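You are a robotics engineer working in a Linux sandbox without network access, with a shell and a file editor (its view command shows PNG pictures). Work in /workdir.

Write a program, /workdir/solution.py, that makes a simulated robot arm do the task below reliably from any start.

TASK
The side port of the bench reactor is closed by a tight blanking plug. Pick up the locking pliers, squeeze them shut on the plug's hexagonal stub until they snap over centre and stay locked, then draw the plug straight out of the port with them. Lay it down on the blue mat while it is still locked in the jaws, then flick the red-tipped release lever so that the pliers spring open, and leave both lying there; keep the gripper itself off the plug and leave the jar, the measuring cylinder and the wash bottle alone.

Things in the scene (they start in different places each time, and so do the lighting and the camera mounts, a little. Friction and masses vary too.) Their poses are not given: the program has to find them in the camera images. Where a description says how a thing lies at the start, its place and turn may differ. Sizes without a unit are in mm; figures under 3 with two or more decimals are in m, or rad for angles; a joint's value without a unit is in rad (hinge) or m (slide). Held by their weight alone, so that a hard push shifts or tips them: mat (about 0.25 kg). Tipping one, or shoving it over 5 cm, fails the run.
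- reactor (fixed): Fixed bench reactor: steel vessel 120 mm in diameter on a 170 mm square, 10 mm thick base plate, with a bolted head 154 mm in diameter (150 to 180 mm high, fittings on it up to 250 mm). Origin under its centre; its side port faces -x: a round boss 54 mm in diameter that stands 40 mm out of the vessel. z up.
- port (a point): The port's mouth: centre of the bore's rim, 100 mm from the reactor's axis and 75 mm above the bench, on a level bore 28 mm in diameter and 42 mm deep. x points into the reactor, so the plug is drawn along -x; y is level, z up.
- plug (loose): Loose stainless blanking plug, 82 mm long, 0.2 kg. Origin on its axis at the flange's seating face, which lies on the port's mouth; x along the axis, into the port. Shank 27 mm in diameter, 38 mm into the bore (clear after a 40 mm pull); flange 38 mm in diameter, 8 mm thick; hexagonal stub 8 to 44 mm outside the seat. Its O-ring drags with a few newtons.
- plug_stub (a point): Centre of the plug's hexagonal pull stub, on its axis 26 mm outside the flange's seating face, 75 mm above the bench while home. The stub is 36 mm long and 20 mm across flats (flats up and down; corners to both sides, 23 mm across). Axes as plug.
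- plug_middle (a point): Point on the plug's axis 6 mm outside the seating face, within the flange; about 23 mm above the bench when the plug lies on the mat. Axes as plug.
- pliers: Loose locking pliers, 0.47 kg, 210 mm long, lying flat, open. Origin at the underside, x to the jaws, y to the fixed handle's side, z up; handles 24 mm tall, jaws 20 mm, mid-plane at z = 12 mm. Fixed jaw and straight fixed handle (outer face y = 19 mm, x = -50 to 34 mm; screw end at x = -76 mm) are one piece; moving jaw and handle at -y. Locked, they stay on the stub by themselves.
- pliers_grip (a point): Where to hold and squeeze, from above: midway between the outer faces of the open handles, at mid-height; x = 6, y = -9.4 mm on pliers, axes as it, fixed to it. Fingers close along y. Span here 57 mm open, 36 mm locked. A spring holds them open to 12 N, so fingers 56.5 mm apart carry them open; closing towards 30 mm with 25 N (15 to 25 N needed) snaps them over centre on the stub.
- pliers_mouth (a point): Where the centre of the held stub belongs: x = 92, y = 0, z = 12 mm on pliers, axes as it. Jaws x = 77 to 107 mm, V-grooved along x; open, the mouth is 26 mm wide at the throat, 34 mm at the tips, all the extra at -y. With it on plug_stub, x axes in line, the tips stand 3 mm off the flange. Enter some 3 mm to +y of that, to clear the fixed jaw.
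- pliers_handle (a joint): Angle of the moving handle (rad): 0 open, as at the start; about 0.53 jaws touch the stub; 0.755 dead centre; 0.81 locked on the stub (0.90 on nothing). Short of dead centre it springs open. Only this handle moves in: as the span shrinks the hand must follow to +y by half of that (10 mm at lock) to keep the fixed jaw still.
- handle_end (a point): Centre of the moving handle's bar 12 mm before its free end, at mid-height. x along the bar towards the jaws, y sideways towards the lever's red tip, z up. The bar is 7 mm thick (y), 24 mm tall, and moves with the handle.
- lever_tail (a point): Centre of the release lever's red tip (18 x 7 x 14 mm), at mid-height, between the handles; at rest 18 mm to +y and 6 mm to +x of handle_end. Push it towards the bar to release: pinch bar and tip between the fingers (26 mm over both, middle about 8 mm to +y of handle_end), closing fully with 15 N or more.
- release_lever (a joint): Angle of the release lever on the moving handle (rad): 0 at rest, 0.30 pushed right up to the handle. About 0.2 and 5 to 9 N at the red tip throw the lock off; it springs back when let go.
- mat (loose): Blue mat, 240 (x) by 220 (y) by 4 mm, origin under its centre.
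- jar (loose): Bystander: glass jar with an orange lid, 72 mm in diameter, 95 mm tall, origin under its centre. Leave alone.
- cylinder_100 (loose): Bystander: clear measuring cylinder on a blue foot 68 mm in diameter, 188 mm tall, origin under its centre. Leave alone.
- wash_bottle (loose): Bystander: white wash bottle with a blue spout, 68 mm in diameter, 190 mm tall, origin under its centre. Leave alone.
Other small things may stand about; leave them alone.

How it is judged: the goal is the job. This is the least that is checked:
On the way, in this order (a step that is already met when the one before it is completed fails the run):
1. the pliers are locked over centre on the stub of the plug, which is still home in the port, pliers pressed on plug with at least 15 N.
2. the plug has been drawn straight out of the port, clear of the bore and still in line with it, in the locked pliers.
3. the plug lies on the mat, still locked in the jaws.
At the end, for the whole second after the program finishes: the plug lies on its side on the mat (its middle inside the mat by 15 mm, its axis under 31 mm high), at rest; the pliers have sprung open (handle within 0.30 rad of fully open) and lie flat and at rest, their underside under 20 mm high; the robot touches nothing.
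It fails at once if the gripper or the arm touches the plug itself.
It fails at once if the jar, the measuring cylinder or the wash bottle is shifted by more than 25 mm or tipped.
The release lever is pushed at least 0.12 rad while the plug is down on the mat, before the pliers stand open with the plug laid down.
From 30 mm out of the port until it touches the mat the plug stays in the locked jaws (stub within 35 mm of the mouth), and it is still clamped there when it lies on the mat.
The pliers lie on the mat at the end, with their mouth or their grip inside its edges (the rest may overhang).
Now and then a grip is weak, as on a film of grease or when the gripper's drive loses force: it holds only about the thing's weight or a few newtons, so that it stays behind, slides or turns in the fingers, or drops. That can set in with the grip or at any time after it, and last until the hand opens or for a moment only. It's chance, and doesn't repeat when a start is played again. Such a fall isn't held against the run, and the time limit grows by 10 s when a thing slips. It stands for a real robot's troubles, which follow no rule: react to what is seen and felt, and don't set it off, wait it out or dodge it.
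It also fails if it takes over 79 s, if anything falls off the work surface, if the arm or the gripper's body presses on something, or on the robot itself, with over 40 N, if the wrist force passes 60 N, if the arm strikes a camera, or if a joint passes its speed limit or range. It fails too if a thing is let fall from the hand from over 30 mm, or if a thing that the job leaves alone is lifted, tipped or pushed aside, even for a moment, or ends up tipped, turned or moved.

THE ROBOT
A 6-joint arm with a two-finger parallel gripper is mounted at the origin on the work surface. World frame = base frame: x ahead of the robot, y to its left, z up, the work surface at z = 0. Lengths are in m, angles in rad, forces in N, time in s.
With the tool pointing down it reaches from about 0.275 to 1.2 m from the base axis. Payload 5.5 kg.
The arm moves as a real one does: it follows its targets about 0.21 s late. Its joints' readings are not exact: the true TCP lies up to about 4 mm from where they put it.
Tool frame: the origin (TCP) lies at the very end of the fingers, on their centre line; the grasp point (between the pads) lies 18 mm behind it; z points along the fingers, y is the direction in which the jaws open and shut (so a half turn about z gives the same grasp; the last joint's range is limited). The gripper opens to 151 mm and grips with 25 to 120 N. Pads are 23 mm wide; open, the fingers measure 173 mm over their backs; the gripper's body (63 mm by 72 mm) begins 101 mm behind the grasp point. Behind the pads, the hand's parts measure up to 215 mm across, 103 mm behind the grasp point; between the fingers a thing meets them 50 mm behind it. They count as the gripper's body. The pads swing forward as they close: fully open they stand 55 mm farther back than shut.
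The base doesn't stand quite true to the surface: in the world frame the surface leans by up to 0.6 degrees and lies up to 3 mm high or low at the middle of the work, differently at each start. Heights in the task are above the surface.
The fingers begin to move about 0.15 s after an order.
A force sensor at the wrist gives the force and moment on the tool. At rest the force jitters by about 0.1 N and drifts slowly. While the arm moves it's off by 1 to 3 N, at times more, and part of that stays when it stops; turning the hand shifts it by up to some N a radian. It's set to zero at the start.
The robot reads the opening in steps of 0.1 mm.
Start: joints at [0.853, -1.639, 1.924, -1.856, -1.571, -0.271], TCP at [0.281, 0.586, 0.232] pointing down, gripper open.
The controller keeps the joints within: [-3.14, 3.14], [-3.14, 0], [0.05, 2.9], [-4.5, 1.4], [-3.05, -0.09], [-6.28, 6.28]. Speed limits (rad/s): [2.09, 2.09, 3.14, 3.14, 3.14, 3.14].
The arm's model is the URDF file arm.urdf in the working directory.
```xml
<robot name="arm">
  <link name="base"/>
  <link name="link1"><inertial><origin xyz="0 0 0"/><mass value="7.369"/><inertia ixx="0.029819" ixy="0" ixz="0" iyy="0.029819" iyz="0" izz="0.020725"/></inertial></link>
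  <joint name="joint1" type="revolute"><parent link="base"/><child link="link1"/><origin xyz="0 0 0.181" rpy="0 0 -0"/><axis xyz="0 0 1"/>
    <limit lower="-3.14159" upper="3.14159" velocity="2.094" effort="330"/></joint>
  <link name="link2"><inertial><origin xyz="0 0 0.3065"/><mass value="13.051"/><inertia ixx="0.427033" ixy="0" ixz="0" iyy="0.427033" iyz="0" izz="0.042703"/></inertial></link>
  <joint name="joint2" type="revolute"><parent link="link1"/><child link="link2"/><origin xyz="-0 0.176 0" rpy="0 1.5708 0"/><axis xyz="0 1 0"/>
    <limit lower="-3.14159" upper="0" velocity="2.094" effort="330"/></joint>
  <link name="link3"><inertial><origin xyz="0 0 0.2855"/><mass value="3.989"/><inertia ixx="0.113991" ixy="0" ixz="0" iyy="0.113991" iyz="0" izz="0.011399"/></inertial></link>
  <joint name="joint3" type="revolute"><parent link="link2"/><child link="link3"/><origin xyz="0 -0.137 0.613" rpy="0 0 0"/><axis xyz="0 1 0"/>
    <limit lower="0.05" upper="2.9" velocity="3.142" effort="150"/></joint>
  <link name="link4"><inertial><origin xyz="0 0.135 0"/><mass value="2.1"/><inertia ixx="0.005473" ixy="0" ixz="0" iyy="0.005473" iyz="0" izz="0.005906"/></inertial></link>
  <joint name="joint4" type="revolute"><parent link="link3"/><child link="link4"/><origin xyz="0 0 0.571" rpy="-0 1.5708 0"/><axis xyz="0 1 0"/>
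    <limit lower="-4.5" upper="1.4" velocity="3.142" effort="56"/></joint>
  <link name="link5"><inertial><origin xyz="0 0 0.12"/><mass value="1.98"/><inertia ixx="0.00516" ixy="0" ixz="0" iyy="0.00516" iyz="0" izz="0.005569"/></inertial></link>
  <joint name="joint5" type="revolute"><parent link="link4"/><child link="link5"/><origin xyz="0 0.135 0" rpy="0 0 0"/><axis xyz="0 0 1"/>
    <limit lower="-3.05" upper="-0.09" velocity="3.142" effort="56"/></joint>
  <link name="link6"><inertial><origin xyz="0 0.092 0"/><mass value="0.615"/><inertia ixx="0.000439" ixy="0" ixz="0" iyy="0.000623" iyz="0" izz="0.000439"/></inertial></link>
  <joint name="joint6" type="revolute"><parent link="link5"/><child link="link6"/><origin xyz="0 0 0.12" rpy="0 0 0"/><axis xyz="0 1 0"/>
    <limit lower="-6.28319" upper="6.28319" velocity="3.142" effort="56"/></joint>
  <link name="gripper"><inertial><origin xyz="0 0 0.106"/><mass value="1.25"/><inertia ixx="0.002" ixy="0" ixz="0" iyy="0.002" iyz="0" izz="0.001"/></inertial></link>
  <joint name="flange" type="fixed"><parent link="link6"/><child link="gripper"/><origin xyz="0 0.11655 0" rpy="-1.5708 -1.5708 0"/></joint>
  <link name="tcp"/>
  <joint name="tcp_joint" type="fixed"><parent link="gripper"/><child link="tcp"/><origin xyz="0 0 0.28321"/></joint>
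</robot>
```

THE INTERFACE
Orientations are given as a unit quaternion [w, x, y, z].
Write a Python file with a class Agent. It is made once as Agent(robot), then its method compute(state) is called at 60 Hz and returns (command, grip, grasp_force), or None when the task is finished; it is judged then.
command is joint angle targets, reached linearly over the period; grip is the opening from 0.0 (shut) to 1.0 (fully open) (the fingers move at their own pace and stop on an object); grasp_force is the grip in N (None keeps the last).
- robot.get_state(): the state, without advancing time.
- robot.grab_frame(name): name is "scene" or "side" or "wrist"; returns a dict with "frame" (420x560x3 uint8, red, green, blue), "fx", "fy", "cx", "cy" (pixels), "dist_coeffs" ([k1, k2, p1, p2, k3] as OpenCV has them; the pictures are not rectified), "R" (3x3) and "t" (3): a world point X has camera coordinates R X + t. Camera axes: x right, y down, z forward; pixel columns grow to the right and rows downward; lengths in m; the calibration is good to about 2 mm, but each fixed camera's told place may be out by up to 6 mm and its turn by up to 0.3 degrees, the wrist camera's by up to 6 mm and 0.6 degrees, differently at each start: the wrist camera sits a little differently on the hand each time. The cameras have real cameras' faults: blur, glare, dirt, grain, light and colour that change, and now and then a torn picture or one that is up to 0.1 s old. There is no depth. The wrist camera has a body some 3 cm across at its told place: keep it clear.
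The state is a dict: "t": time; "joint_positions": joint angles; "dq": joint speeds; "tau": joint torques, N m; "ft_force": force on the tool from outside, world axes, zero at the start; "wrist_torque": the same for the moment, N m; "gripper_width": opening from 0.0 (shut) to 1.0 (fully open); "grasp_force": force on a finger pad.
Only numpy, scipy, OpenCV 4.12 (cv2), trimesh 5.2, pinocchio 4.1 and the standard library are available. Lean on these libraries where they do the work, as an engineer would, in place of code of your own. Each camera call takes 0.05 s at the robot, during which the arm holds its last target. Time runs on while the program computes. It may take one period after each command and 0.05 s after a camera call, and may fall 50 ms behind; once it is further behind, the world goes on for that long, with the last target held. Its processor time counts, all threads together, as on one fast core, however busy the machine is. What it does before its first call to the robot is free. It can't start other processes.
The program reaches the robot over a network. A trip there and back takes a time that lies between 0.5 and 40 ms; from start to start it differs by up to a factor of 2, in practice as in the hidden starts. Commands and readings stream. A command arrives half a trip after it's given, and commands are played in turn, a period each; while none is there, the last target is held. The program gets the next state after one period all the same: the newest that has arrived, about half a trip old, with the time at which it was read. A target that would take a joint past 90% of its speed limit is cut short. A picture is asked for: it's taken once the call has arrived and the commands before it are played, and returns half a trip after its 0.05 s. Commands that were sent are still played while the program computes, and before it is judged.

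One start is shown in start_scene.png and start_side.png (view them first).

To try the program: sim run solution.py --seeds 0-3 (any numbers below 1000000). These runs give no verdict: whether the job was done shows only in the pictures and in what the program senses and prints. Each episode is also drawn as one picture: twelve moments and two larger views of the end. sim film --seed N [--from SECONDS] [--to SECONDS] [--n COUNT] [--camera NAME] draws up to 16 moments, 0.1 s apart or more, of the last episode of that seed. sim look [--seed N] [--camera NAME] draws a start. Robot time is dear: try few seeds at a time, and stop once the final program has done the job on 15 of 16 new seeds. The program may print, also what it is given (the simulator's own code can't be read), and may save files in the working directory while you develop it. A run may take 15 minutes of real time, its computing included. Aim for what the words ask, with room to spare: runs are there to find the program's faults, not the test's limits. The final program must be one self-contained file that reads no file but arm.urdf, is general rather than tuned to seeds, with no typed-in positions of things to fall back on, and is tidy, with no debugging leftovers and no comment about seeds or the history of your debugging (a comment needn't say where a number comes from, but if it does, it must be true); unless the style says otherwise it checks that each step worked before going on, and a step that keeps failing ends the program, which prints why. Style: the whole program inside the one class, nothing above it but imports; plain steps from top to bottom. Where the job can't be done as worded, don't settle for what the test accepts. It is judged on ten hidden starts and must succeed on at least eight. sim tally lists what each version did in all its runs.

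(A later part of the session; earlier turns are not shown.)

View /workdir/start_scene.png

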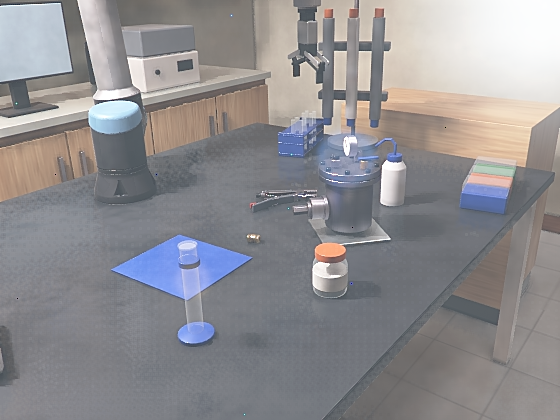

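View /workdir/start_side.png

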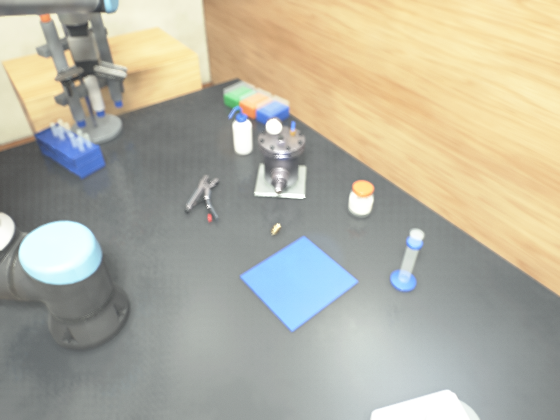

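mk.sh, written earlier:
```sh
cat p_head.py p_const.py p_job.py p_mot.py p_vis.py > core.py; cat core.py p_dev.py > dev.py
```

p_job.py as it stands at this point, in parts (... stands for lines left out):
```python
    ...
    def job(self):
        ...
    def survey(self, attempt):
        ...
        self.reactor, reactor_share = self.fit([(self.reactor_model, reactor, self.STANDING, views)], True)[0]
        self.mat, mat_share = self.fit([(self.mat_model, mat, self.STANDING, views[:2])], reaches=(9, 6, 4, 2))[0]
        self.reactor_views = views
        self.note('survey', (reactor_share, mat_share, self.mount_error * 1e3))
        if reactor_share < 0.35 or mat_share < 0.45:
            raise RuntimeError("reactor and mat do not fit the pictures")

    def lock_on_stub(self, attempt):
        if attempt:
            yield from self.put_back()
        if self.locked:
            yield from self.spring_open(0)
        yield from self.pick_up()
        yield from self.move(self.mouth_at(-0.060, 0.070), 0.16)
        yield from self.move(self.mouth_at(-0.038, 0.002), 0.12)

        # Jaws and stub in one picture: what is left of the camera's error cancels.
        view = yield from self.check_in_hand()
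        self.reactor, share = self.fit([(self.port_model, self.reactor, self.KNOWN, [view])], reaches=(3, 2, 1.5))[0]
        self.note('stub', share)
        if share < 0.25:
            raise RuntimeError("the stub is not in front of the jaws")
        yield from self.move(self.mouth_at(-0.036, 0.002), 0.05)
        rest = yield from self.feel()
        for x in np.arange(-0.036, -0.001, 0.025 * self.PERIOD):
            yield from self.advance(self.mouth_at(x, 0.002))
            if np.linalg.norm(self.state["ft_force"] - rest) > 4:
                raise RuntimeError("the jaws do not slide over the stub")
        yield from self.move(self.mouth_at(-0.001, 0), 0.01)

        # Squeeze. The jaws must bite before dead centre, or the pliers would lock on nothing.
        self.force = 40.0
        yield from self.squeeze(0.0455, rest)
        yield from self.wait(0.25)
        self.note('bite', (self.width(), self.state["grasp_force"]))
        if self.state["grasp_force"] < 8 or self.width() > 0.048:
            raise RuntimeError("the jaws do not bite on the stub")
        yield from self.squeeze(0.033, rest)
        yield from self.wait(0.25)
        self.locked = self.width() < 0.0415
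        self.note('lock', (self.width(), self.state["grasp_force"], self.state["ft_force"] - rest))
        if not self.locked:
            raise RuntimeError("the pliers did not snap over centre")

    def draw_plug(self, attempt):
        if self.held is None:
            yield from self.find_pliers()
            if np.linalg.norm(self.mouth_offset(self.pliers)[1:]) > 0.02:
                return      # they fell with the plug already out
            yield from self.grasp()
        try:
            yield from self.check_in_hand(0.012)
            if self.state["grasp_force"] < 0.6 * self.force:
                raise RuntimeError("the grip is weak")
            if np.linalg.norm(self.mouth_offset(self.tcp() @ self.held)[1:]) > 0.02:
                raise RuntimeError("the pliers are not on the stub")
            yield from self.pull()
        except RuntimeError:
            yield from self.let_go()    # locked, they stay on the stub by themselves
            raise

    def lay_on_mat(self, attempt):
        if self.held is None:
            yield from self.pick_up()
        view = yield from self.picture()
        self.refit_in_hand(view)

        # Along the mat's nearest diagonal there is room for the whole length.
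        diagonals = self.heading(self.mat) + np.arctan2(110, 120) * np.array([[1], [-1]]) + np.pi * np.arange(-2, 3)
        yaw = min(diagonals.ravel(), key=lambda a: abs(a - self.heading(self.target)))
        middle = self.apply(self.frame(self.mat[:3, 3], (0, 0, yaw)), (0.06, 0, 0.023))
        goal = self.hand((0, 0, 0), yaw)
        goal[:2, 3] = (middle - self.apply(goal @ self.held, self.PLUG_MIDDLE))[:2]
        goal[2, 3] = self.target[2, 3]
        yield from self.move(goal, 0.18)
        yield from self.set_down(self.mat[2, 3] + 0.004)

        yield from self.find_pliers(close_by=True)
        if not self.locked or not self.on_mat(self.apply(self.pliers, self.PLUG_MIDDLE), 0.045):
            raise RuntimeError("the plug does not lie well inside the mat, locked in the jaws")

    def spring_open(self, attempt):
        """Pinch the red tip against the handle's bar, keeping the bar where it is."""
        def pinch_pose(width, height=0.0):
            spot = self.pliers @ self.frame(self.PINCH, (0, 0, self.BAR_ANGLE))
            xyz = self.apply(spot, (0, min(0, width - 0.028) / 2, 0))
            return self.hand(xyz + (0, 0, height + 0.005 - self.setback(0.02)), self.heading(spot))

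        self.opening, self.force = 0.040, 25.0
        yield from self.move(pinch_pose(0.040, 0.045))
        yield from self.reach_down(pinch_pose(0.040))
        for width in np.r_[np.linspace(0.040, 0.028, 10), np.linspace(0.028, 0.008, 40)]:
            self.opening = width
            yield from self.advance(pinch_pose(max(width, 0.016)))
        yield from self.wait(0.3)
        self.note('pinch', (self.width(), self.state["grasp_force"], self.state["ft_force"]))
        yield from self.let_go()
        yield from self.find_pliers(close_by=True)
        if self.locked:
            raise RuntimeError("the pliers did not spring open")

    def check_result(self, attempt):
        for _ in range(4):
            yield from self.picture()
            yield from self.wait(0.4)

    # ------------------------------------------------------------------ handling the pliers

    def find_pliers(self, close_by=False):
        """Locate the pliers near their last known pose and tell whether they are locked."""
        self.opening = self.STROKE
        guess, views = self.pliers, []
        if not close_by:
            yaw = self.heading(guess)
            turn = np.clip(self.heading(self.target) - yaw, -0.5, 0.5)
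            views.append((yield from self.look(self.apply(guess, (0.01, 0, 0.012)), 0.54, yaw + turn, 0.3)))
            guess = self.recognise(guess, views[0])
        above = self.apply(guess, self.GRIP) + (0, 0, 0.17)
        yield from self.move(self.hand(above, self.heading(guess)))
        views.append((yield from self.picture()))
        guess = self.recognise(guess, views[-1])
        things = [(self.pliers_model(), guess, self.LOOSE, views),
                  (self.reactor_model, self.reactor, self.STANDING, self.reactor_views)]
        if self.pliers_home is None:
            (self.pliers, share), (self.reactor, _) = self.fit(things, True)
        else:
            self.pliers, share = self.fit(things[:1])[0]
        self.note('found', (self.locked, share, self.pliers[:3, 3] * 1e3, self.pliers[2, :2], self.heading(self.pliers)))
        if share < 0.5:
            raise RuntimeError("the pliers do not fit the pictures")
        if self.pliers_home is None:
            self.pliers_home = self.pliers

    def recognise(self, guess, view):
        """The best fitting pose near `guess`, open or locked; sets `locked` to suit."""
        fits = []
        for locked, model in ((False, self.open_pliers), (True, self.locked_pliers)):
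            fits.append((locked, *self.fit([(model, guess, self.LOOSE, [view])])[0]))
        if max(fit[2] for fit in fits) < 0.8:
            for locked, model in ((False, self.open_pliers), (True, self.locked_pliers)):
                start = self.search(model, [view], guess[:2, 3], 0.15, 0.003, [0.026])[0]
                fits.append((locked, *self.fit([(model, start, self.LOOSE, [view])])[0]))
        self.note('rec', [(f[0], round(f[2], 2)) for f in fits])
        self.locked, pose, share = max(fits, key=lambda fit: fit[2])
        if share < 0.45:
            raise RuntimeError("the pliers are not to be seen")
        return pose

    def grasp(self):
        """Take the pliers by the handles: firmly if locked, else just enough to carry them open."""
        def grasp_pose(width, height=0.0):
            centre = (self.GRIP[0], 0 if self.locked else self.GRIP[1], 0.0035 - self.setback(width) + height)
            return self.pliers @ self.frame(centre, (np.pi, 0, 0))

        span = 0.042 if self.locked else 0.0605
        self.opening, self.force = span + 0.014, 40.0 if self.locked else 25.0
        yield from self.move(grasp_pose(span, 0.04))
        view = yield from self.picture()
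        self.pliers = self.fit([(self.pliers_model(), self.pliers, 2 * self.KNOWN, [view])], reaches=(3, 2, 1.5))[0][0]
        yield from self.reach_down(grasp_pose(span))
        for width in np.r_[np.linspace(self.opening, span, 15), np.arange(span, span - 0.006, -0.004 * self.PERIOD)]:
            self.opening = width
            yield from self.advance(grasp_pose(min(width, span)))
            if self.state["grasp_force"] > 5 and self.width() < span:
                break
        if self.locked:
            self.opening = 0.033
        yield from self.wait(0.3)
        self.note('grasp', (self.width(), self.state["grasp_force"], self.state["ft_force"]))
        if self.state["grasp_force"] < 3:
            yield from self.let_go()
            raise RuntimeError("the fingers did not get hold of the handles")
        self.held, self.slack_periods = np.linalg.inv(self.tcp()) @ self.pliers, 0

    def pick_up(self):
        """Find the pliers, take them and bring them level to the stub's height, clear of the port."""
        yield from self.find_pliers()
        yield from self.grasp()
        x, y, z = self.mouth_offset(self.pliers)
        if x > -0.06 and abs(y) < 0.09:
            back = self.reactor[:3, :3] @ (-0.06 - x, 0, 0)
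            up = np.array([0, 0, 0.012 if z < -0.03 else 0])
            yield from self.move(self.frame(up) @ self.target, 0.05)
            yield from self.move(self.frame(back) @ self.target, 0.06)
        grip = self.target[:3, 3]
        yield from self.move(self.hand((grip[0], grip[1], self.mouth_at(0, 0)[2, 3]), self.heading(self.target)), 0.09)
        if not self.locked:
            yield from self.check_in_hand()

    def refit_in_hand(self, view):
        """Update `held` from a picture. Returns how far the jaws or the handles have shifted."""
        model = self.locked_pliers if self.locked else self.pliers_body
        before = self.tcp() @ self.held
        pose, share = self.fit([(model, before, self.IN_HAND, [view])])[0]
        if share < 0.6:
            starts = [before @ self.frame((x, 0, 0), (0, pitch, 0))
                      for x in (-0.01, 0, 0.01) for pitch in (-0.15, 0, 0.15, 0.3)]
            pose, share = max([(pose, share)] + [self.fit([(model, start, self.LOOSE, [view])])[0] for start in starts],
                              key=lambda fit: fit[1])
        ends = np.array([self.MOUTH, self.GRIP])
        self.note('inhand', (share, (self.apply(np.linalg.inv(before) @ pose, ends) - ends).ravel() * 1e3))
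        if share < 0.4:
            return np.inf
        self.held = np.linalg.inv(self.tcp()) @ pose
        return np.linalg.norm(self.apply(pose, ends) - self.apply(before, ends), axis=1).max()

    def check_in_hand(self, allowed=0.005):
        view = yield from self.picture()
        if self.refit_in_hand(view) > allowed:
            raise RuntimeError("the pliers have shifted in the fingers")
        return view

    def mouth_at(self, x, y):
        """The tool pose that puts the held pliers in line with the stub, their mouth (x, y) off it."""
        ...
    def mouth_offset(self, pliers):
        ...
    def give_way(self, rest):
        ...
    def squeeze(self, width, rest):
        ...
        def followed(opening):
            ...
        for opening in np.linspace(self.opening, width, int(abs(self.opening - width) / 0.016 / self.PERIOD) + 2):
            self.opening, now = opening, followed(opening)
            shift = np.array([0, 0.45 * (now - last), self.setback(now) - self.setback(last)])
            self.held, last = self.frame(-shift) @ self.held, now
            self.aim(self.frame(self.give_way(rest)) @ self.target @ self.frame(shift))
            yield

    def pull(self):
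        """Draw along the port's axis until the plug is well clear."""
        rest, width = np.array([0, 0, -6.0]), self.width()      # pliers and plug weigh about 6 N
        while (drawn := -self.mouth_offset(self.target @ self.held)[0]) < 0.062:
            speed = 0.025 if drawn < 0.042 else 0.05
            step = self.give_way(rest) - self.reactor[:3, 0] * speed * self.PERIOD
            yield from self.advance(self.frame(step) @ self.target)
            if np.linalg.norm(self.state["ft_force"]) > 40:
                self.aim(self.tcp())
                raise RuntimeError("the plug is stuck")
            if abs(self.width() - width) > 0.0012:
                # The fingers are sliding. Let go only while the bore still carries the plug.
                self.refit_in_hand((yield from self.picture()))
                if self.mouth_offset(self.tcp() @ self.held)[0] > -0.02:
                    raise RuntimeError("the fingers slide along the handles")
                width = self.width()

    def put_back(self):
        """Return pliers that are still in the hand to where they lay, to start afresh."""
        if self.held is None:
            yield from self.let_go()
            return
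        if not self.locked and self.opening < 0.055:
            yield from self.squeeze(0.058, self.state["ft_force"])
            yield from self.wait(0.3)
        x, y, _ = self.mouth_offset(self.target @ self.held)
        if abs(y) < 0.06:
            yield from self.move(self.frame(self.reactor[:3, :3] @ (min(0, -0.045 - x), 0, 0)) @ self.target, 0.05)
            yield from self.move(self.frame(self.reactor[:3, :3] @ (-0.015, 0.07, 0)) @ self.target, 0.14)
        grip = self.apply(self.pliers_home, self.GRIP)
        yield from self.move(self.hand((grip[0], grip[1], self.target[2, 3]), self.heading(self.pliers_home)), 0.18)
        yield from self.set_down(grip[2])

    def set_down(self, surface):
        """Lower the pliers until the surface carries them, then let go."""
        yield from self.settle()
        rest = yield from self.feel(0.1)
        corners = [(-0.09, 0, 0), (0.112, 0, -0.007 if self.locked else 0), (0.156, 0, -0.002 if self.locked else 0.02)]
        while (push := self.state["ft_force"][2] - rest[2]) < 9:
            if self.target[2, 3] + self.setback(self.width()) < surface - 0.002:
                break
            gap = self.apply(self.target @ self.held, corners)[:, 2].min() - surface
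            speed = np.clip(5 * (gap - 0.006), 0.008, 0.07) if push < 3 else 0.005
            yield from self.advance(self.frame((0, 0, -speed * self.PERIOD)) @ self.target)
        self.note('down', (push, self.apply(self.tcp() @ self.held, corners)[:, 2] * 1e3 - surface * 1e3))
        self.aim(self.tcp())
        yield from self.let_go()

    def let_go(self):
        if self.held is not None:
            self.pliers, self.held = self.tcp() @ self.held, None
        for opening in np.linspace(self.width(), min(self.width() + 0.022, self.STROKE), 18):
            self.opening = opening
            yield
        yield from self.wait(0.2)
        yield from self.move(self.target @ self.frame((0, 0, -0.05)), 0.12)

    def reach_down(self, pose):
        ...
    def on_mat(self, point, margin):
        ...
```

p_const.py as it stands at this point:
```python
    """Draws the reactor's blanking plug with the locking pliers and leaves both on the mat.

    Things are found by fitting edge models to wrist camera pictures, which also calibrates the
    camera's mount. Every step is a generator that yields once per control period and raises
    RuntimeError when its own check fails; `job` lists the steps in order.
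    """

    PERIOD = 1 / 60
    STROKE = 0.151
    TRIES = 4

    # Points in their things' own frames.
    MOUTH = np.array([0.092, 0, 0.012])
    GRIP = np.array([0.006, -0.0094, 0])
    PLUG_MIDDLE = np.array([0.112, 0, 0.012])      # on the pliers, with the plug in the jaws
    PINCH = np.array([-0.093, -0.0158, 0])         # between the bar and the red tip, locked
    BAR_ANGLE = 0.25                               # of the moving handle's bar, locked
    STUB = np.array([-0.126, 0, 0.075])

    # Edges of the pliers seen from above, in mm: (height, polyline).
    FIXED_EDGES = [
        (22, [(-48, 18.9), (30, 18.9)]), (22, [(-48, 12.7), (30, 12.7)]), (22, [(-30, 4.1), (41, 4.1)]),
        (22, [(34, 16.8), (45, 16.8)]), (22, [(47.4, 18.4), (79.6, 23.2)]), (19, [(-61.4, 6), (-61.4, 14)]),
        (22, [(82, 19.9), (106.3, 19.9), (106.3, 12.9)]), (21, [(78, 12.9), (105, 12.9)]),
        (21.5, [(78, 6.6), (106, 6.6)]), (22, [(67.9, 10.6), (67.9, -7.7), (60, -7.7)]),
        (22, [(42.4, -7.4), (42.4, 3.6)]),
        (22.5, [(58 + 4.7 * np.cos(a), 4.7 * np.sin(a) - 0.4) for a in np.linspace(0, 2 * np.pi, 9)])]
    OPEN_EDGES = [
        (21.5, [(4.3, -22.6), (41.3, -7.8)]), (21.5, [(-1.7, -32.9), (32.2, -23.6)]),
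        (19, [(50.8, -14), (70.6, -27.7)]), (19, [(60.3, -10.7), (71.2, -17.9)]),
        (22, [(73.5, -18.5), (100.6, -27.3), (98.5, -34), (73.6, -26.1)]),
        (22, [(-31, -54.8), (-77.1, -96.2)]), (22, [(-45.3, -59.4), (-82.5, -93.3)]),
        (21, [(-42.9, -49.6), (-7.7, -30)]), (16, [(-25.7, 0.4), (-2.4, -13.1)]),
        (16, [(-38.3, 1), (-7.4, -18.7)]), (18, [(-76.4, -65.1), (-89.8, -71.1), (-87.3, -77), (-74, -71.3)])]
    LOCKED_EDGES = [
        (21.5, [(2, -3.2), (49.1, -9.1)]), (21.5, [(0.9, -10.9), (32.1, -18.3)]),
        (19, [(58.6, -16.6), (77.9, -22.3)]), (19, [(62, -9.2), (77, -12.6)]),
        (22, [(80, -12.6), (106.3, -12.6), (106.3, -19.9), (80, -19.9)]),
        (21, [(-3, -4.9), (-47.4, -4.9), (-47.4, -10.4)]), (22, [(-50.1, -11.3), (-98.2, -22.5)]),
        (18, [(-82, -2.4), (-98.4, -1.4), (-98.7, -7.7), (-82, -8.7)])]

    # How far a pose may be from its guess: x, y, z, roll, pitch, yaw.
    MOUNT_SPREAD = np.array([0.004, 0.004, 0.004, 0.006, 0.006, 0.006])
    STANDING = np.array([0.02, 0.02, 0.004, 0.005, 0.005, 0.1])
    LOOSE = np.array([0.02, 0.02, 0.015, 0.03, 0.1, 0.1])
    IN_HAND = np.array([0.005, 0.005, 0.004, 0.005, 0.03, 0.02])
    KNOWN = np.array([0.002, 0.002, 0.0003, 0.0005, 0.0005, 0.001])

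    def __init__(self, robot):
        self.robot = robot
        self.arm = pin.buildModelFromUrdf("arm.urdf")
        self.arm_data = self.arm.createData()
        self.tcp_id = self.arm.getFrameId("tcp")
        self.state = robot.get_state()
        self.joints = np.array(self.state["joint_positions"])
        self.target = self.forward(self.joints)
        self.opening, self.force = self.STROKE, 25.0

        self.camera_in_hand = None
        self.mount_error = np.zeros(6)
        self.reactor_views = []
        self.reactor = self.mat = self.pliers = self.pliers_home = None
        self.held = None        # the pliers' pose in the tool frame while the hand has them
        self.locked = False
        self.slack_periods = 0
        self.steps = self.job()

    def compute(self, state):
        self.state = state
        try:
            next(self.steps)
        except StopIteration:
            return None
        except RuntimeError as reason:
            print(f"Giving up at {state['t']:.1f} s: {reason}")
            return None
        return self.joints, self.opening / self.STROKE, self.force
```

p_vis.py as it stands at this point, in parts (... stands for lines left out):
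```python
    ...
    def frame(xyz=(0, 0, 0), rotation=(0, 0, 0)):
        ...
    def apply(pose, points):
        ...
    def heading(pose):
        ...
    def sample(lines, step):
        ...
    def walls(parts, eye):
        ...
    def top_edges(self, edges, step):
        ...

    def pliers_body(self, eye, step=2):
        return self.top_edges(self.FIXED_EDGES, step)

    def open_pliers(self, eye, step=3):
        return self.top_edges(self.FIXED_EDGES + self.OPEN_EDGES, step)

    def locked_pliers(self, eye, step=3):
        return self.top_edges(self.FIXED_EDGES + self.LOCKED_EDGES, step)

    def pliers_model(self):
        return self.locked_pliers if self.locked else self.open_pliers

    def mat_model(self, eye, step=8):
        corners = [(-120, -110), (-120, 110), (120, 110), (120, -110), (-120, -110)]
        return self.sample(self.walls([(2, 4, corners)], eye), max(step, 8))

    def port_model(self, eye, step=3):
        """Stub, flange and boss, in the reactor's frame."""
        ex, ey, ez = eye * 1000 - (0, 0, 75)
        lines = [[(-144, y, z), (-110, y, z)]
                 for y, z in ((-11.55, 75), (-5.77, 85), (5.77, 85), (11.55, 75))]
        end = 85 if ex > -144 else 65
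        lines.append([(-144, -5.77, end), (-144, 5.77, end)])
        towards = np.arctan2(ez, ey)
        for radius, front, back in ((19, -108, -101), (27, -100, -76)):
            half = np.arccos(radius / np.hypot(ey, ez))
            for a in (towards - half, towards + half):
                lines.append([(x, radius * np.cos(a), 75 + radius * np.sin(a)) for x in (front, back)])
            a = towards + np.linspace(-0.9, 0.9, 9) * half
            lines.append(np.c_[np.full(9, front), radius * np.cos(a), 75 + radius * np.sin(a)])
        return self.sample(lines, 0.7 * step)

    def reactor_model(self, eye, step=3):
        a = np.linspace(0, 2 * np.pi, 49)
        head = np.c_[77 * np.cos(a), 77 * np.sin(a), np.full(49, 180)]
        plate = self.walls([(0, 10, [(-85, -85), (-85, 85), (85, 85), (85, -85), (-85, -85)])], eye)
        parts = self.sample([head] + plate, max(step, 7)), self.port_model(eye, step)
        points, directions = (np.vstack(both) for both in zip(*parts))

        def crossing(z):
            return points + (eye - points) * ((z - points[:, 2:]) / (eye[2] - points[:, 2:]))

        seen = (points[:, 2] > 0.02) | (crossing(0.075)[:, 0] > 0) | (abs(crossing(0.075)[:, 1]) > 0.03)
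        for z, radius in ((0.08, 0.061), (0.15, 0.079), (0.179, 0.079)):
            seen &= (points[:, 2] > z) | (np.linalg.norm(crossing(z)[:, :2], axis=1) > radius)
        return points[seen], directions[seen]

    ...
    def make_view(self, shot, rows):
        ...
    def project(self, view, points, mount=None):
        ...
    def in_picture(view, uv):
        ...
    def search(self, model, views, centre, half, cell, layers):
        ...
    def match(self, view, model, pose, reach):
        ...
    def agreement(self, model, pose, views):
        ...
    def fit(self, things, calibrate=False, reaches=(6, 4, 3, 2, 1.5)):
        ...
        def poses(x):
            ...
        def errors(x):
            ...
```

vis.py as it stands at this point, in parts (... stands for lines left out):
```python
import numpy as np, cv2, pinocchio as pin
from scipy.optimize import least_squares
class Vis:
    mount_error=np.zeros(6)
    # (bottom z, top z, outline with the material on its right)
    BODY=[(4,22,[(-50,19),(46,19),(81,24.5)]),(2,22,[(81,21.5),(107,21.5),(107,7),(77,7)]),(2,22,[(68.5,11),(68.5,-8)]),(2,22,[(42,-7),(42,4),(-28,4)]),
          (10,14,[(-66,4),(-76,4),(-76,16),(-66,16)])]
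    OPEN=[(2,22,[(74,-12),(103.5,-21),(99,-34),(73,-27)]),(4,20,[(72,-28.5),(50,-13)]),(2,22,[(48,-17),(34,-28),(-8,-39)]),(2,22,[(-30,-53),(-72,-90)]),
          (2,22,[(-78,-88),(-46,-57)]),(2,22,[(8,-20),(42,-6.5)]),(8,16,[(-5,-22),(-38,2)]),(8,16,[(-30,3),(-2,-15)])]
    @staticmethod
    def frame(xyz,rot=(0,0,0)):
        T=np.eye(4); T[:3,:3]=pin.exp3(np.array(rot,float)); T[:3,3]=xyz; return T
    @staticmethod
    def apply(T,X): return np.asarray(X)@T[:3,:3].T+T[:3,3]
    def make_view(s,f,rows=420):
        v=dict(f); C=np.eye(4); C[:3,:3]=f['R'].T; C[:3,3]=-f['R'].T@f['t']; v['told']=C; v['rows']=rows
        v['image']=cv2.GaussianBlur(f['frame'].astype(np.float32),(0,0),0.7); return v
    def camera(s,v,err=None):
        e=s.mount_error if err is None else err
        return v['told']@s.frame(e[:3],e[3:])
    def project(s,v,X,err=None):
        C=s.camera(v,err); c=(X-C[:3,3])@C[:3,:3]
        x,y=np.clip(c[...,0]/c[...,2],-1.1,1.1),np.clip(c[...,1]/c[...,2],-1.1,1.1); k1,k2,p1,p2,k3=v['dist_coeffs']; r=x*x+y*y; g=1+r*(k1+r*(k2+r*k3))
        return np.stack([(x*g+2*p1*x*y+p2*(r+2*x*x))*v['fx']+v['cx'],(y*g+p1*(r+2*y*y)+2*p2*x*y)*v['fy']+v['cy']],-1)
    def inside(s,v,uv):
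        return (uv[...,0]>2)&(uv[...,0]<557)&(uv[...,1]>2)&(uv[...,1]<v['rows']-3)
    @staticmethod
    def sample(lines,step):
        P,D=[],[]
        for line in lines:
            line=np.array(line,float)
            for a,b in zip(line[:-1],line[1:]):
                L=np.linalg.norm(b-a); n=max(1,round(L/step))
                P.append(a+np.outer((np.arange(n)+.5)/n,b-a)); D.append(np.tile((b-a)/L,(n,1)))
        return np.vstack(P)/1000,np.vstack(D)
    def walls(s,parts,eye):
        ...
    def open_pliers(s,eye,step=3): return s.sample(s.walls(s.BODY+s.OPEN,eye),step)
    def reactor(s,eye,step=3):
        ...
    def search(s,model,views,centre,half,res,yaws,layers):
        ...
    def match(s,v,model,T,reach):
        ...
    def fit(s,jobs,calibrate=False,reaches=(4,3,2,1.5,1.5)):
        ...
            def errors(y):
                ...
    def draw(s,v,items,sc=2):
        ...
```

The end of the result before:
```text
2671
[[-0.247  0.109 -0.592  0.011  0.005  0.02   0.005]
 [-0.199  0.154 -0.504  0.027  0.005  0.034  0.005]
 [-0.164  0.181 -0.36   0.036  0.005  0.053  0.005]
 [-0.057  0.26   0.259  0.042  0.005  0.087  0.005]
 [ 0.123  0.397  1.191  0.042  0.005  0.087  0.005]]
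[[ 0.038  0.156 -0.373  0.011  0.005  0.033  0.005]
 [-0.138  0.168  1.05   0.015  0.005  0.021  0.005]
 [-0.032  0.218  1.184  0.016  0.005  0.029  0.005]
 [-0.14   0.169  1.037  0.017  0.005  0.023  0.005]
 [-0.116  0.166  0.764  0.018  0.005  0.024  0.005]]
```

```bash
cd /workdir; python3 - <<'E'
j=open('p_job.py').read()
def rep(a,b,n=1):
    global j
    assert j.count(a)>=1,a
    j=j.replace(a,b) if n==0 else j.replace(a,b,n)
def block(a,b,new):
    global j
    i=j.index(a); k=j.index(b,i); j=j[:i]+new+j[k:]
block('    def lock_on_stub','        # Jaws and stub in one','''    def lock_on_stub(self, attempt):
        """Pick the pliers up open, slide the jaws over the stub and squeeze them over centre."""
        if self.held is not None:
            yield from self.put_back()
        yield from self.find_pliers()
        if self.locked:
            yield from self.spring_open(attempt)
        yield from self.grasp()
        yield from self.lift()
        yield from self.check_in_hand()
        yield from self.move(self.mouth_at(*self.WAY_ROUND), 0.16)
        yield from self.move(self.mouth_at(-0.038, 0.002), 0.13)

''')
block('''            raise RuntimeError("the pliers did not snap over centre")''','    def spring_open','''            raise RuntimeError("the pliers did not snap over centre")
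        self.refit_in_hand((yield from self.picture()))
        if self.mouth_offset(self.tcp() @ self.held)[0] < -0.028:
            raise RuntimeError("the pliers locked short of the stub")

    def draw_plug(self, attempt):
        """Pull along the port's axis until the plug is well clear."""
        if self.held is None:
            yield from self.find_pliers()
            if np.linalg.norm(self.mouth_offset(self.pliers)[1:]) > 0.02:
                return      # the plug was out already and fell with them
            yield from self.grasp()
        rest, width = np.array([0, 0, -6.0]), self.width()      # pliers and plug weigh about 6 N
        while (drawn := -self.mouth_offset(self.target @ self.held)[0]) < 0.062:
            speed = 0.025 if drawn < 0.042 else 0.05
            step = self.give_way(rest) - self.reactor[:3, 0] * speed * self.PERIOD
            yield from self.advance(self.frame(step) @ self.target)
            if np.linalg.norm(self.state["ft_force"]) > 40:
                self.aim(self.tcp())
                yield from self.let_go()
                raise RuntimeError("the plug is stuck")
            if abs(self.width() - width) > 0.0012:
                # The grip is giving way. Let go only while the bore still carries the plug.
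                self.refit_in_hand((yield from self.picture()))
                if self.mouth_offset(self.tcp() @ self.held)[0] > -0.02:
                    yield from self.let_go()
                    raise RuntimeError("the fingers slide on the handles")
                width = self.width()

        view = yield from self.picture()
        self.refit_in_hand(view)
        pliers = self.tcp() @ self.held
        self.note('drawn', self.mouth_offset(pliers) * 1e3)
        if self.mouth_offset(pliers)[0] > -0.048:
            raise RuntimeError("the plug is not yet clear of the bore")
        weight = -(yield from self.feel(0.1))[2]
        self.note('weight', (weight, self.fit([(self.plug_model, pliers @ self.frame(self.PLUG_SEAT), self.IN_HAND, [view])])[0][1]))

    def lay_on_mat(self, attempt):
        """Lay plug and pliers down along the mat's nearest diagonal, where their length fits."""
        if self.held is None:
            yield from self.find_pliers()
            if not self.locked:
                raise RuntimeError("the pliers came unlocked before the plug was on the mat")
            if self.on_mat(self.apply(self.pliers, self.PLUG_SEAT), 0.04):
                return
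            yield from self.grasp()
            yield from self.lift()
            self.refit_in_hand((yield from self.picture()))

        # If the pliers have turned in the fingers, carry them high enough for their lowest point.
        surface = self.mat[2, 3] + 0.004
        if (rise := surface + 0.042 - self.lowest_point()) > 0:
            yield from self.move(self.frame((0, 0, rise)) @ self.target, 0.1)
        diagonals = self.heading(self.mat) + np.arctan2(110, 120) * np.array([[1], [-1]]) + np.pi * np.arange(-2, 3)
        yaw = min(diagonals.ravel(), key=lambda a: abs(a - self.heading(self.target)))
        spot = self.apply(self.frame(self.mat[:3, 3], (0, 0, yaw)), (0.075, 0, 0))
        goal = self.hand((0, 0, self.target[2, 3]), yaw)
        goal[:2, 3] = (spot - self.apply(goal @ self.held, self.PLUG_SEAT))[:2]
        yield from self.move(goal, 0.18)
        yield from self.set_down(surface)

        yield from self.find_pliers()
        if not self.locked or not self.on_mat(self.apply(self.pliers, self.PLUG_SEAT), 0.04):
            raise RuntimeError("the plug does not lie well inside the mat, locked in the jaws")

''')
block('    def spring_open','    def recognise','''    def spring_open(self, attempt):
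        """Pinch the red tip against the handle's bar, keeping the bar where it is."""
        def pinch_pose(width, height=0.0):
            spot = self.pliers @ self.frame(self.PINCH, (0, 0, self.BAR_ANGLE))
            xyz = self.apply(spot, (0, min(0, width - 0.028) / 2, 0))
            return self.hand(xyz + (0, 0, height + 0.005 - self.setback(0.02)), self.heading(spot))

        yield from self.find_pliers()
        if not self.locked:
            return
        self.opening, self.force = 0.040, 25.0
        yield from self.move(pinch_pose(0.040, 0.06))
        yield from self.look_again()
        yield from self.reach_down(pinch_pose(0.040))
        for width in np.r_[np.linspace(0.040, 0.028, 10), np.linspace(0.028, 0.006, 44)]:
            self.opening = width
            yield from self.advance(pinch_pose(max(width, 0.014)))
        yield from self.wait(0.3)
        self.note('pinch', (self.width(), self.state["grasp_force"], self.state["ft_force"]))
        yield from self.let_go()
        yield from self.find_pliers()
        if self.locked:
            raise RuntimeError("the pliers did not spring open")

    def check_result(self, attempt):
        """With the hand raised clear: pliers wide open on the mat, plug on the mat, both at rest."""
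        plug, places = self.pliers @ self.frame(self.PLUG_SEAT), []
        for _ in range(2):
            yield from self.wait(0.4)
            view = yield from self.picture()
            self.pliers = self.fit([(self.open_pliers, self.pliers, self.LOOSE, [view])])[0][0]
            plug, share = self.fit([(self.plug_model, plug, self.STANDING, [view])], reaches=(9, 6, 4, 2))[0]
            if share < 0.4:
                start = self.search(self.plug_model, [view], self.mat[:2, 3], 0.12, 0.002, [0.025])[0]
                start[2, 3] = self.mat[2, 3] + 0.023
                plug, share = self.fit([(self.plug_model, start, self.STANDING, [view])])[0]
            places.append([self.apply(plug, (-0.006, 0, 0)), self.apply(self.pliers, self.MOUTH)])
        handle = self.agreement(self.open_handle, self.pliers, [view])
        moved = np.linalg.norm(np.diff(places, axis=0)[0, :, :2], axis=1).max()
        self.note('result', (share, handle, moved * 1e3, self.apply(np.linalg.inv(self.mat), places[1]).ravel() * 1e3))
        if share < 0.3 or not self.on_mat(places[1][0], 0.02):
            raise RuntimeError("the plug is not to be seen on the mat")
        if handle < 0.4 or not self.on_mat(places[1][1], 0.0):
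            raise RuntimeError("the pliers do not lie wide open on the mat")
        if moved > 0.0015:
            raise RuntimeError("plug or pliers are still moving")

    # ------------------------------------------------------------------ handling the pliers

    def find_pliers(self):
        """Locate the pliers near their last known pose and tell whether they are locked."""
        if self.pliers_views:
            return      # found, and not touched since
        if self.opening < 0.1:
            yield from self.let_go()
        self.opening = self.STROKE
        guess, views, first = self.pliers, [], self.pliers_home is None
        self.misses += 1
        if first or self.misses > 1:
            yaw = self.heading(guess)
            turn = np.clip(self.heading(self.target) - yaw, -0.5, 0.5) * (-1) ** (self.misses - 1)
            views.append((yield from self.look(self.apply(guess, (0.01, 0, 0.012)), 0.54, yaw + turn, 0.3)))
            guess = self.recognise(guess, views[0])
        yield from self.move(self.hand(self.apply(guess, self.GRIP) + (0, 0, 0.17), self.heading(guess)))
        views.append((yield from self.picture()))
        guess = self.recognise(guess, views[-1])
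        if first:
            # They lie flat, and these views from new directions improve the calibration.
            things = [(self.pliers_model(), self.frame(guess[:3, 3], (0, 0, self.heading(guess))), self.STANDING, views),
                      (self.reactor_model, self.reactor, self.STANDING, self.reactor_views)]
            (self.pliers, share), (self.reactor, _) = self.fit(things, True)
        else:
            self.pliers, share = self.fit([(self.pliers_model(), guess, self.LOOSE, views)])[0]
        self.note('found', (self.locked, share, self.pliers[:3, 3] * 1e3, self.pliers[2, :2], self.heading(self.pliers)))
        if share < 0.45:
            raise RuntimeError("the pliers do not fit the pictures")
        self.pliers_views, self.misses = views, 0
        if first:
            self.pliers_home = self.pliers

    def look_again(self):
        """Refine the pliers' pose with a close picture, just before the fingers go down."""
        views, self.pliers_views = self.pliers_views + [(yield from self.picture())], []
        before = self.pliers
        self.pliers = self.fit([(self.pliers_model(), self.pliers, self.IN_HAND, views)], reaches=(3, 2, 1.5))[0][0]
        self.note('again', ((self.pliers - before)[:3, 3] * 1e3, self.pliers[2, :2]))

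''')
rep('''        view = yield from self.picture()
        self.pliers = self.fit([(self.pliers_model(), self.pliers, 2 * self.KNOWN, [view])], reaches=(3, 2, 1.5))[0][0]
''','''        yield from self.look_again()
''')
rep('''            yield from self.let_go()
            raise RuntimeError("the fingers did not get hold''','''            raise RuntimeError("the fingers did not get hold''')
block('    def pick_up','        x, y, z = self.mouth_offset','''    def lift(self):
        """Bring the pliers level to the stub's height, first drawing them clear of the port."""
''')
rep('''        if not self.locked:
            yield from self.check_in_hand()
''','')
rep("for x in (-0.01, 0, 0.01) for pitch in (-0.15, 0, 0.15, 0.3)]","for x in (-0.01, 0, 0.01, 0.02) for pitch in (-0.15, 0, 0.2, 0.4)]")
rep('''    def check_in_hand(self, allowed=0.005):
        view = yield from self.picture()
        if self.refit_in_hand(view) > allowed:''','''    def check_in_hand(self):
        view = yield from self.picture()
        if self.refit_in_hand(view) > 0.005:''')
block('    def pull(self)','    def put_back','')
rep('''        if self.held is None:
            yield from self.let_go()
            return
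        if not self.locked and self.opening''','''        if not self.locked and self.opening''')
rep("self.reactor[:3, :3] @ (-0.015, 0.07, 0)","self.reactor[:3, :3] @ (-0.028, self.WAY_ROUND[1], 0)")
block('    def set_down','    def let_go','''    def lowest_point(self):
        """The height of the lowest part of what the hand holds, at the hand's target."""
        ends = [(-0.09, 0, 0), (0.107, 0, 0)] + ([(0.114, 0, -0.007), (0.156, 0, -0.002)] if self.locked else [])
        return self.apply(self.target @ self.held, ends)[:, 2].min()

    def set_down(self, surface):
        """Lower the pliers until the surface carries them, then let go."""
        yield from self.settle()
        rest = yield from self.feel(0.1)
        while self.state["ft_force"][2] - rest[2] < 9:
            fingertips = self.target[2, 3] + self.setback(self.width()) - surface
            if fingertips < -0.004:
                break
            speed = np.clip(5 * (self.lowest_point() - surface - 0.005), 0.02 if fingertips > 0.028 else 0.008, 0.07)
            yield from self.advance(self.frame((0, 0, -speed * self.PERIOD)) @ self.target)
        self.note('down', (self.state["ft_force"][2] - rest[2], fingertips * 1e3, (self.lowest_point() - surface) * 1e3))
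        self.aim(self.tcp())
        yield from self.let_go()

''')
rep('''        yield from self.move(self.target @ self.frame((0, 0, -0.05)), 0.12)
''','''        yield from self.move(self.target @ self.frame((0, 0, -0.05)), 0.12)
        self.opening = self.STROKE
''')
rep('''        if self.opening < 0.1:
            yield from self.let_go()
        self.opening = self.STROKE
''','''        if self.opening < self.STROKE:
            yield from self.let_go()
''')
rep('''    def let_go(self):
''','''    def let_go(self):
        """Ease the fingers apart, draw them up clear, and only then open them wide."""
''')
open('p_job.py','w').write(j)

j=open('p_const.py').read()
rep("    PLUG_MIDDLE = np.array([0.112, 0, 0.012])      # on the pliers, with the plug in the jaws","    PLUG_SEAT = np.array([0.118, 0, 0.012])        # on the pliers, with the plug in the jaws")
rep("    STUB = np.array([-0.126, 0, 0.075])\n","    STUB = np.array([-0.126, 0, 0.075])\n    WAY_ROUND = (-0.073, 0.12)                     # from the stub: where the mouth passes the reactor\n")
rep("        self.reactor_views = []\n","        self.reactor_views, self.pliers_views = [], []\n")
rep("        self.slack_periods = 0\n","        self.slack_periods = self.misses = 0\n")
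open('p_const.py','w').write(j)

j=open('p_vis.py').read()
block('    def port_model','    def reactor_model','''    @staticmethod
    def cylinder(eye, height, radius, front, back):
        """The sides and the front rim of a cylinder that lies along x."""
        _, ey, ez = eye * 1000 - (0, 0, height)
        half = np.arccos(radius / np.hypot(ey, ez))
        a = np.arctan2(ez, ey) + half * np.r_[-1, np.linspace(-0.9, 0.9, 9), 1]
        rim = np.c_[np.full(len(a), front), radius * np.cos(a), height + radius * np.sin(a)]
        return [rim[1:-1]] + [[side, (back, *side[1:])] for side in rim[[0, -1]]]

    def plug_model(self, eye, step=2):
        return self.sample(self.cylinder(eye, 0, 19, -8, 0) + self.cylinder(eye, 0, 13.5, 38, 2), step)

    def port_model(self, eye, step=3):
        """Stub, flange and boss, in the reactor's frame."""
        stub = [[(-144, y, z), (-110, y, z)] for y, z in ((-11.55, 75), (-5.77, 85), (5.77, 85), (11.55, 75))]
        end = 85 if eye[0] > -0.144 else 65
        stub.append([(-144, -5.77, end), (-144, 5.77, end)])
        return self.sample(stub + self.cylinder(eye, 75, 19, -108, -101) + self.cylinder(eye, 75, 27, -100, -76),
                           0.7 * step)

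''')
rep('''    def locked_pliers''','''    def open_handle(self, eye, step=3):
        return self.top_edges(self.OPEN_EDGES, step)

    def locked_pliers''')
open('p_vis.py','w').write(j)
E
sh mk.sh; sim run dev.py --seeds 7-10
```

```text
seed 7: ran (42.36 s, 0.94 s of it while the program computed)
  peaks (forces smoothed over 0.04 s; joint_speed as a share of its limit): {'wrist_N': 11.87, 'joint_speed': 0.61}
  printed:
      [3.9] coarse 0.546 0.293 0.775
      [9.0] survey 0.635 0.938 [ 2.87  0.35 -1.38  6.37 -1.74  3.1 ]
      [10.5] rec O 0.79 L 0.42 O 0.83 L 0.37
      [12.4] rec O 0.91 L 0.66
      [12.4] found O 0.874 [512.03 235.18   4.82] [ 0. -0.] 0.806
      [13.9] again [ 0.119  0.074 -0.131] [ 0.003 -0.   ]
      [16.2] grasp 0.0585 10.4 [ 0.1  -1.06  2.71]
      [17.4] inhand 0.965 [0.4  0.74 0.79 0.44 0.52 0.68]
      [20.2] inhand 0.962 [0.225 0.011 0.422 0.218 0.023 0.458]
      [20.2] stub 0.772
      [23.3] bite 0.0459 16.2
      [24.4] lock 0.0372 41.1 [ 0.77 -4.92  2.64]
      [24.5] inhand 0.776 [-0.69  0.49 -1.49 -0.67  0.5  -1.65]
      [27.1] inhand 0.886 [ 0.34  0.74 -0.92  0.43  0.16 -1.09]
      [27.1] drawn [-61.92   1.02  -2.79]
      [27.3] weight 6.86 0.379
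      [31.0] down 10.1 10.2 -1.78
      [33.1] rec O 0.49 L 0.88
      [33.1] found L 0.876 [ 409.56 -231.95    9.36] [0.046 0.002] 0.792
      [34.5] again [-0.6  -0.14 -1.5 ] [0.042 0.002]
      [37.3] pinch 0.00658 20.4 [-0.71  1.74  9.56]
      [39.5] rec O 0.2 L 0.27 O 0.84 L 0.35
      [39.5] found O 0.846 [ 389.98 -206.73    5.75] [0.002 0.002] 0.512
      [41.0] result 0.842 0.812 0.139 [-51.21 -44.23  18.15 -31.75 -39.82  15.35]
    Done at 41.0 s: plug on the mat, pliers open.
    data/r_215979_967.pkl
seed 8: ran (42.09 s, 0.9 s of it while the program computed)
  peaks (forces smoothed over 0.04 s; joint_speed as a share of its limit): {'wrist_N': 11.3, 'joint_speed': 0.64}
  printed:
      [3.8] coarse 0.571 0.304 0.638
      [8.9] survey 0.705 0.921 [ 3.18 -1.02 -0.65  2.8  -3.09 -5.84]
      [10.4] rec O 0.92 L 0.61
      [12.3] rec O 0.91 L 0.64
      [12.3] found O 0.911 [426.96 223.09   2.04] [-0. -0.] 0.793
      [13.8] again [ 0.089 -0.039  0.078] [ 0. -0.]
      [16.0] grasp 0.0587 9.95 [ 0.58 -0.27  2.33]
      [17.2] inhand 0.969 [-0.05  0.7  -0.86 -0.05  0.31 -0.54]
      [19.6] inhand 0.897 [-0.11   0.067 -0.412 -0.112 -0.144 -0.226]
      [19.6] stub 0.708
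      [22.8] bite 0.0459 15.8
      [23.8] lock 0.0371 40.9 [ 2.22 -4.57  2.8 ]
      [23.9] inhand 0.653 [-0.85 -0.03 -2.63 -0.95  0.8  -2.57]
      [26.5] inhand 0.608 [0.7  1.07 0.66 0.87 0.22 0.18]
      [26.5] drawn [-61.62   0.95  -2.31]
      [26.7] weight 6.93 0.434
      [31.0] down 9.29 12.5 -1.63
      [33.0] rec O 0.53 L 0.9
      [33.0] found L 0.901 [ 518.36 -334.77   11.09] [0.022 0.001] 0.709
      [34.4] again [-0.177 -0.212 -0.121] [0.018 0.   ]
      [37.1] pinch 0.00658 19.2 [-0.77  1.41  8.56]
      [39.3] rec O 0.22 L 0.26 O 0.81 L 0.54
      [39.3] found O 0.811 [ 501.13 -308.11    7.25] [-0.018 -0.003] 0.432
      [40.7] result 0.534 0.858 0.0859 [46.83 51.44 13.71 31.38 40.02 15.06]
    Done at 40.7 s: plug on the mat, pliers open.
    data/r_215981_748.pkl
seed 9: ran (41.98 s, 0.86 s of it while the program computed)
  peaks (forces smoothed over 0.04 s; joint_speed as a share of its limit): {'wrist_N': 10.28, 'joint_speed': 0.63}
  printed:
      [3.7] coarse 0.581 0.332 0.658
      [8.7] survey 0.67 0.927 [-0.76 -0.1   0.6  -3.02 -1.63 -0.61]
      [10.4] rec O 0.93 L 0.62
      [12.2] rec O 0.9 L 0.64
      [12.2] found O 0.918 [481.53 233.33   1.3 ] [-0. -0.] 0.493
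      [13.7] again [-0.049 -0.121  0.245] [-0.004  0.   ]
      [16.0] grasp 0.0587 10 [ 0.56 -0.7   1.42]
      [17.2] inhand 0.959 [-0.27  0.92 -0.41 -0.24  0.61 -0.36]
      [20.4] inhand 0.964 [ 0.145 -0.017 -0.126  0.153 -0.034 -0.169]
      [20.4] stub 0.734
      [23.5] bite 0.0459 15.4
      [24.6] lock 0.037 40.9 [ 2.25 -3.46  2.91]
      [24.6] inhand 0.704 [-0.88  0.59 -2.04 -0.85  0.42 -2.12]
      [27.2] inhand 0.909 [ 0.06  0.71 -2.97  0.09 -0.06 -2.5 ]
      [27.2] drawn [-62.19   1.32  -5.38]
      [27.4] weight 7.07 0.347
      [30.9] down 9.4 13.5 -2.97
      [32.9] rec O 0.54 L 0.96
      [32.9] found L 0.962 [ 411.22 -188.53   10.8 ] [0.037 0.001] 0.933
      [34.3] again [-0.229 -0.325 -0.388] [0.034 0.001]
      [37.0] pinch 0.00658 19.4 [-1.63  1.    7.89]
      [39.2] rec O 0.19 L 0.23 O 0.82 L 0.6
      [39.2] found O 0.824 [ 389.63 -165.37    6.7 ] [-0.006 -0.005] 0.629
      [40.6] result 0.4 0.815 0.0685 [-7.94 37.17 22.85 34.75 38.82 14.51]
    Done at 40.6 s: plug on the mat, pliers open.
    data/r_215983_831.pkl
seed 10: ran (42.44 s, 1.01 s of it while the program computed)
  peaks (forces smoothed over 0.04 s; joint_speed as a share of its limit): {'wrist_N': 11.67, 'joint_speed': 0.63}
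  printed:
      [3.8] coarse 0.596 0.334 0.734
      [9.0] survey 0.76 0.973 [ 3.83 -1.76 -3.7   2.05  5.41  2.67]
      [10.6] rec O 0.54 L 0.34 O 0.94 L 0.63
      [12.5] rec O 0.89 L 0.66
      [12.5] found O 0.902 [437.94 268.49   4.39] [0. 0.] 0.792
      [14.0] again [ 0.061 -0.009 -0.057] [0. 0.]
      [16.3] grasp 0.0589 10.4 [ 0.41 -1.74  3.75]
      [17.4] inhand 0.809 [-0.15  1.23 -0.43 -0.13  0.99 -0.45]
      [20.4] inhand 0.733 [-0.038  0.016 -0.116 -0.026 -0.01  -0.185]
      [20.4] stub 0.896
      [23.5] bite 0.0459 15.7
      [24.6] lock 0.0371 41 [ 0.55 -4.5   3.47]
      [24.7] inhand 0.78 [-0.65  0.55 -2.37 -0.65  0.4  -2.26]
      [27.3] inhand 0.794 [ 0.07  0.6  -1.63  0.13 -0.02 -1.51]
      [27.3] drawn [-62.12   1.    -4.31]
      [27.4] weight 6.59 0.57
      [31.2] down 9.67 12.9 -2.65
      [33.3] rec O 0.53 L 0.94
      [33.3] found L 0.938 [ 468.68 -266.13   10.32] [0.042 0.002] 1.02
      [34.7] again [-0.23 -0.3  -0.51] [0.044 0.002]
      [37.4] pinch 0.00658 20.2 [-1.64  1.47  9.38]
      [39.6] rec O 0.21 L 0.29 O 0.88 L 0.36
      [39.6] found O 0.882 [ 444.02 -246.23    6.36] [-0.009 -0.004] 0.739
      [41.0] result 0.445 0.843 0.0795 [-49.4  -46.12  13.43 -32.86 -39.7   15.1 ]
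    Done at 41.0 s: plug on the mat, pliers open.
    data/r_215982_439.pkl
seed 7 drawn, picture: /workdir/pics/film_17_7.png
seed 8 drawn, picture: /workdir/pics/film_17_8.png
seed 9 drawn, picture: /workdir/pics/film_17_9.png
seed 10 drawn, picture: /workdir/pics/film_17_10.png
4 run
```

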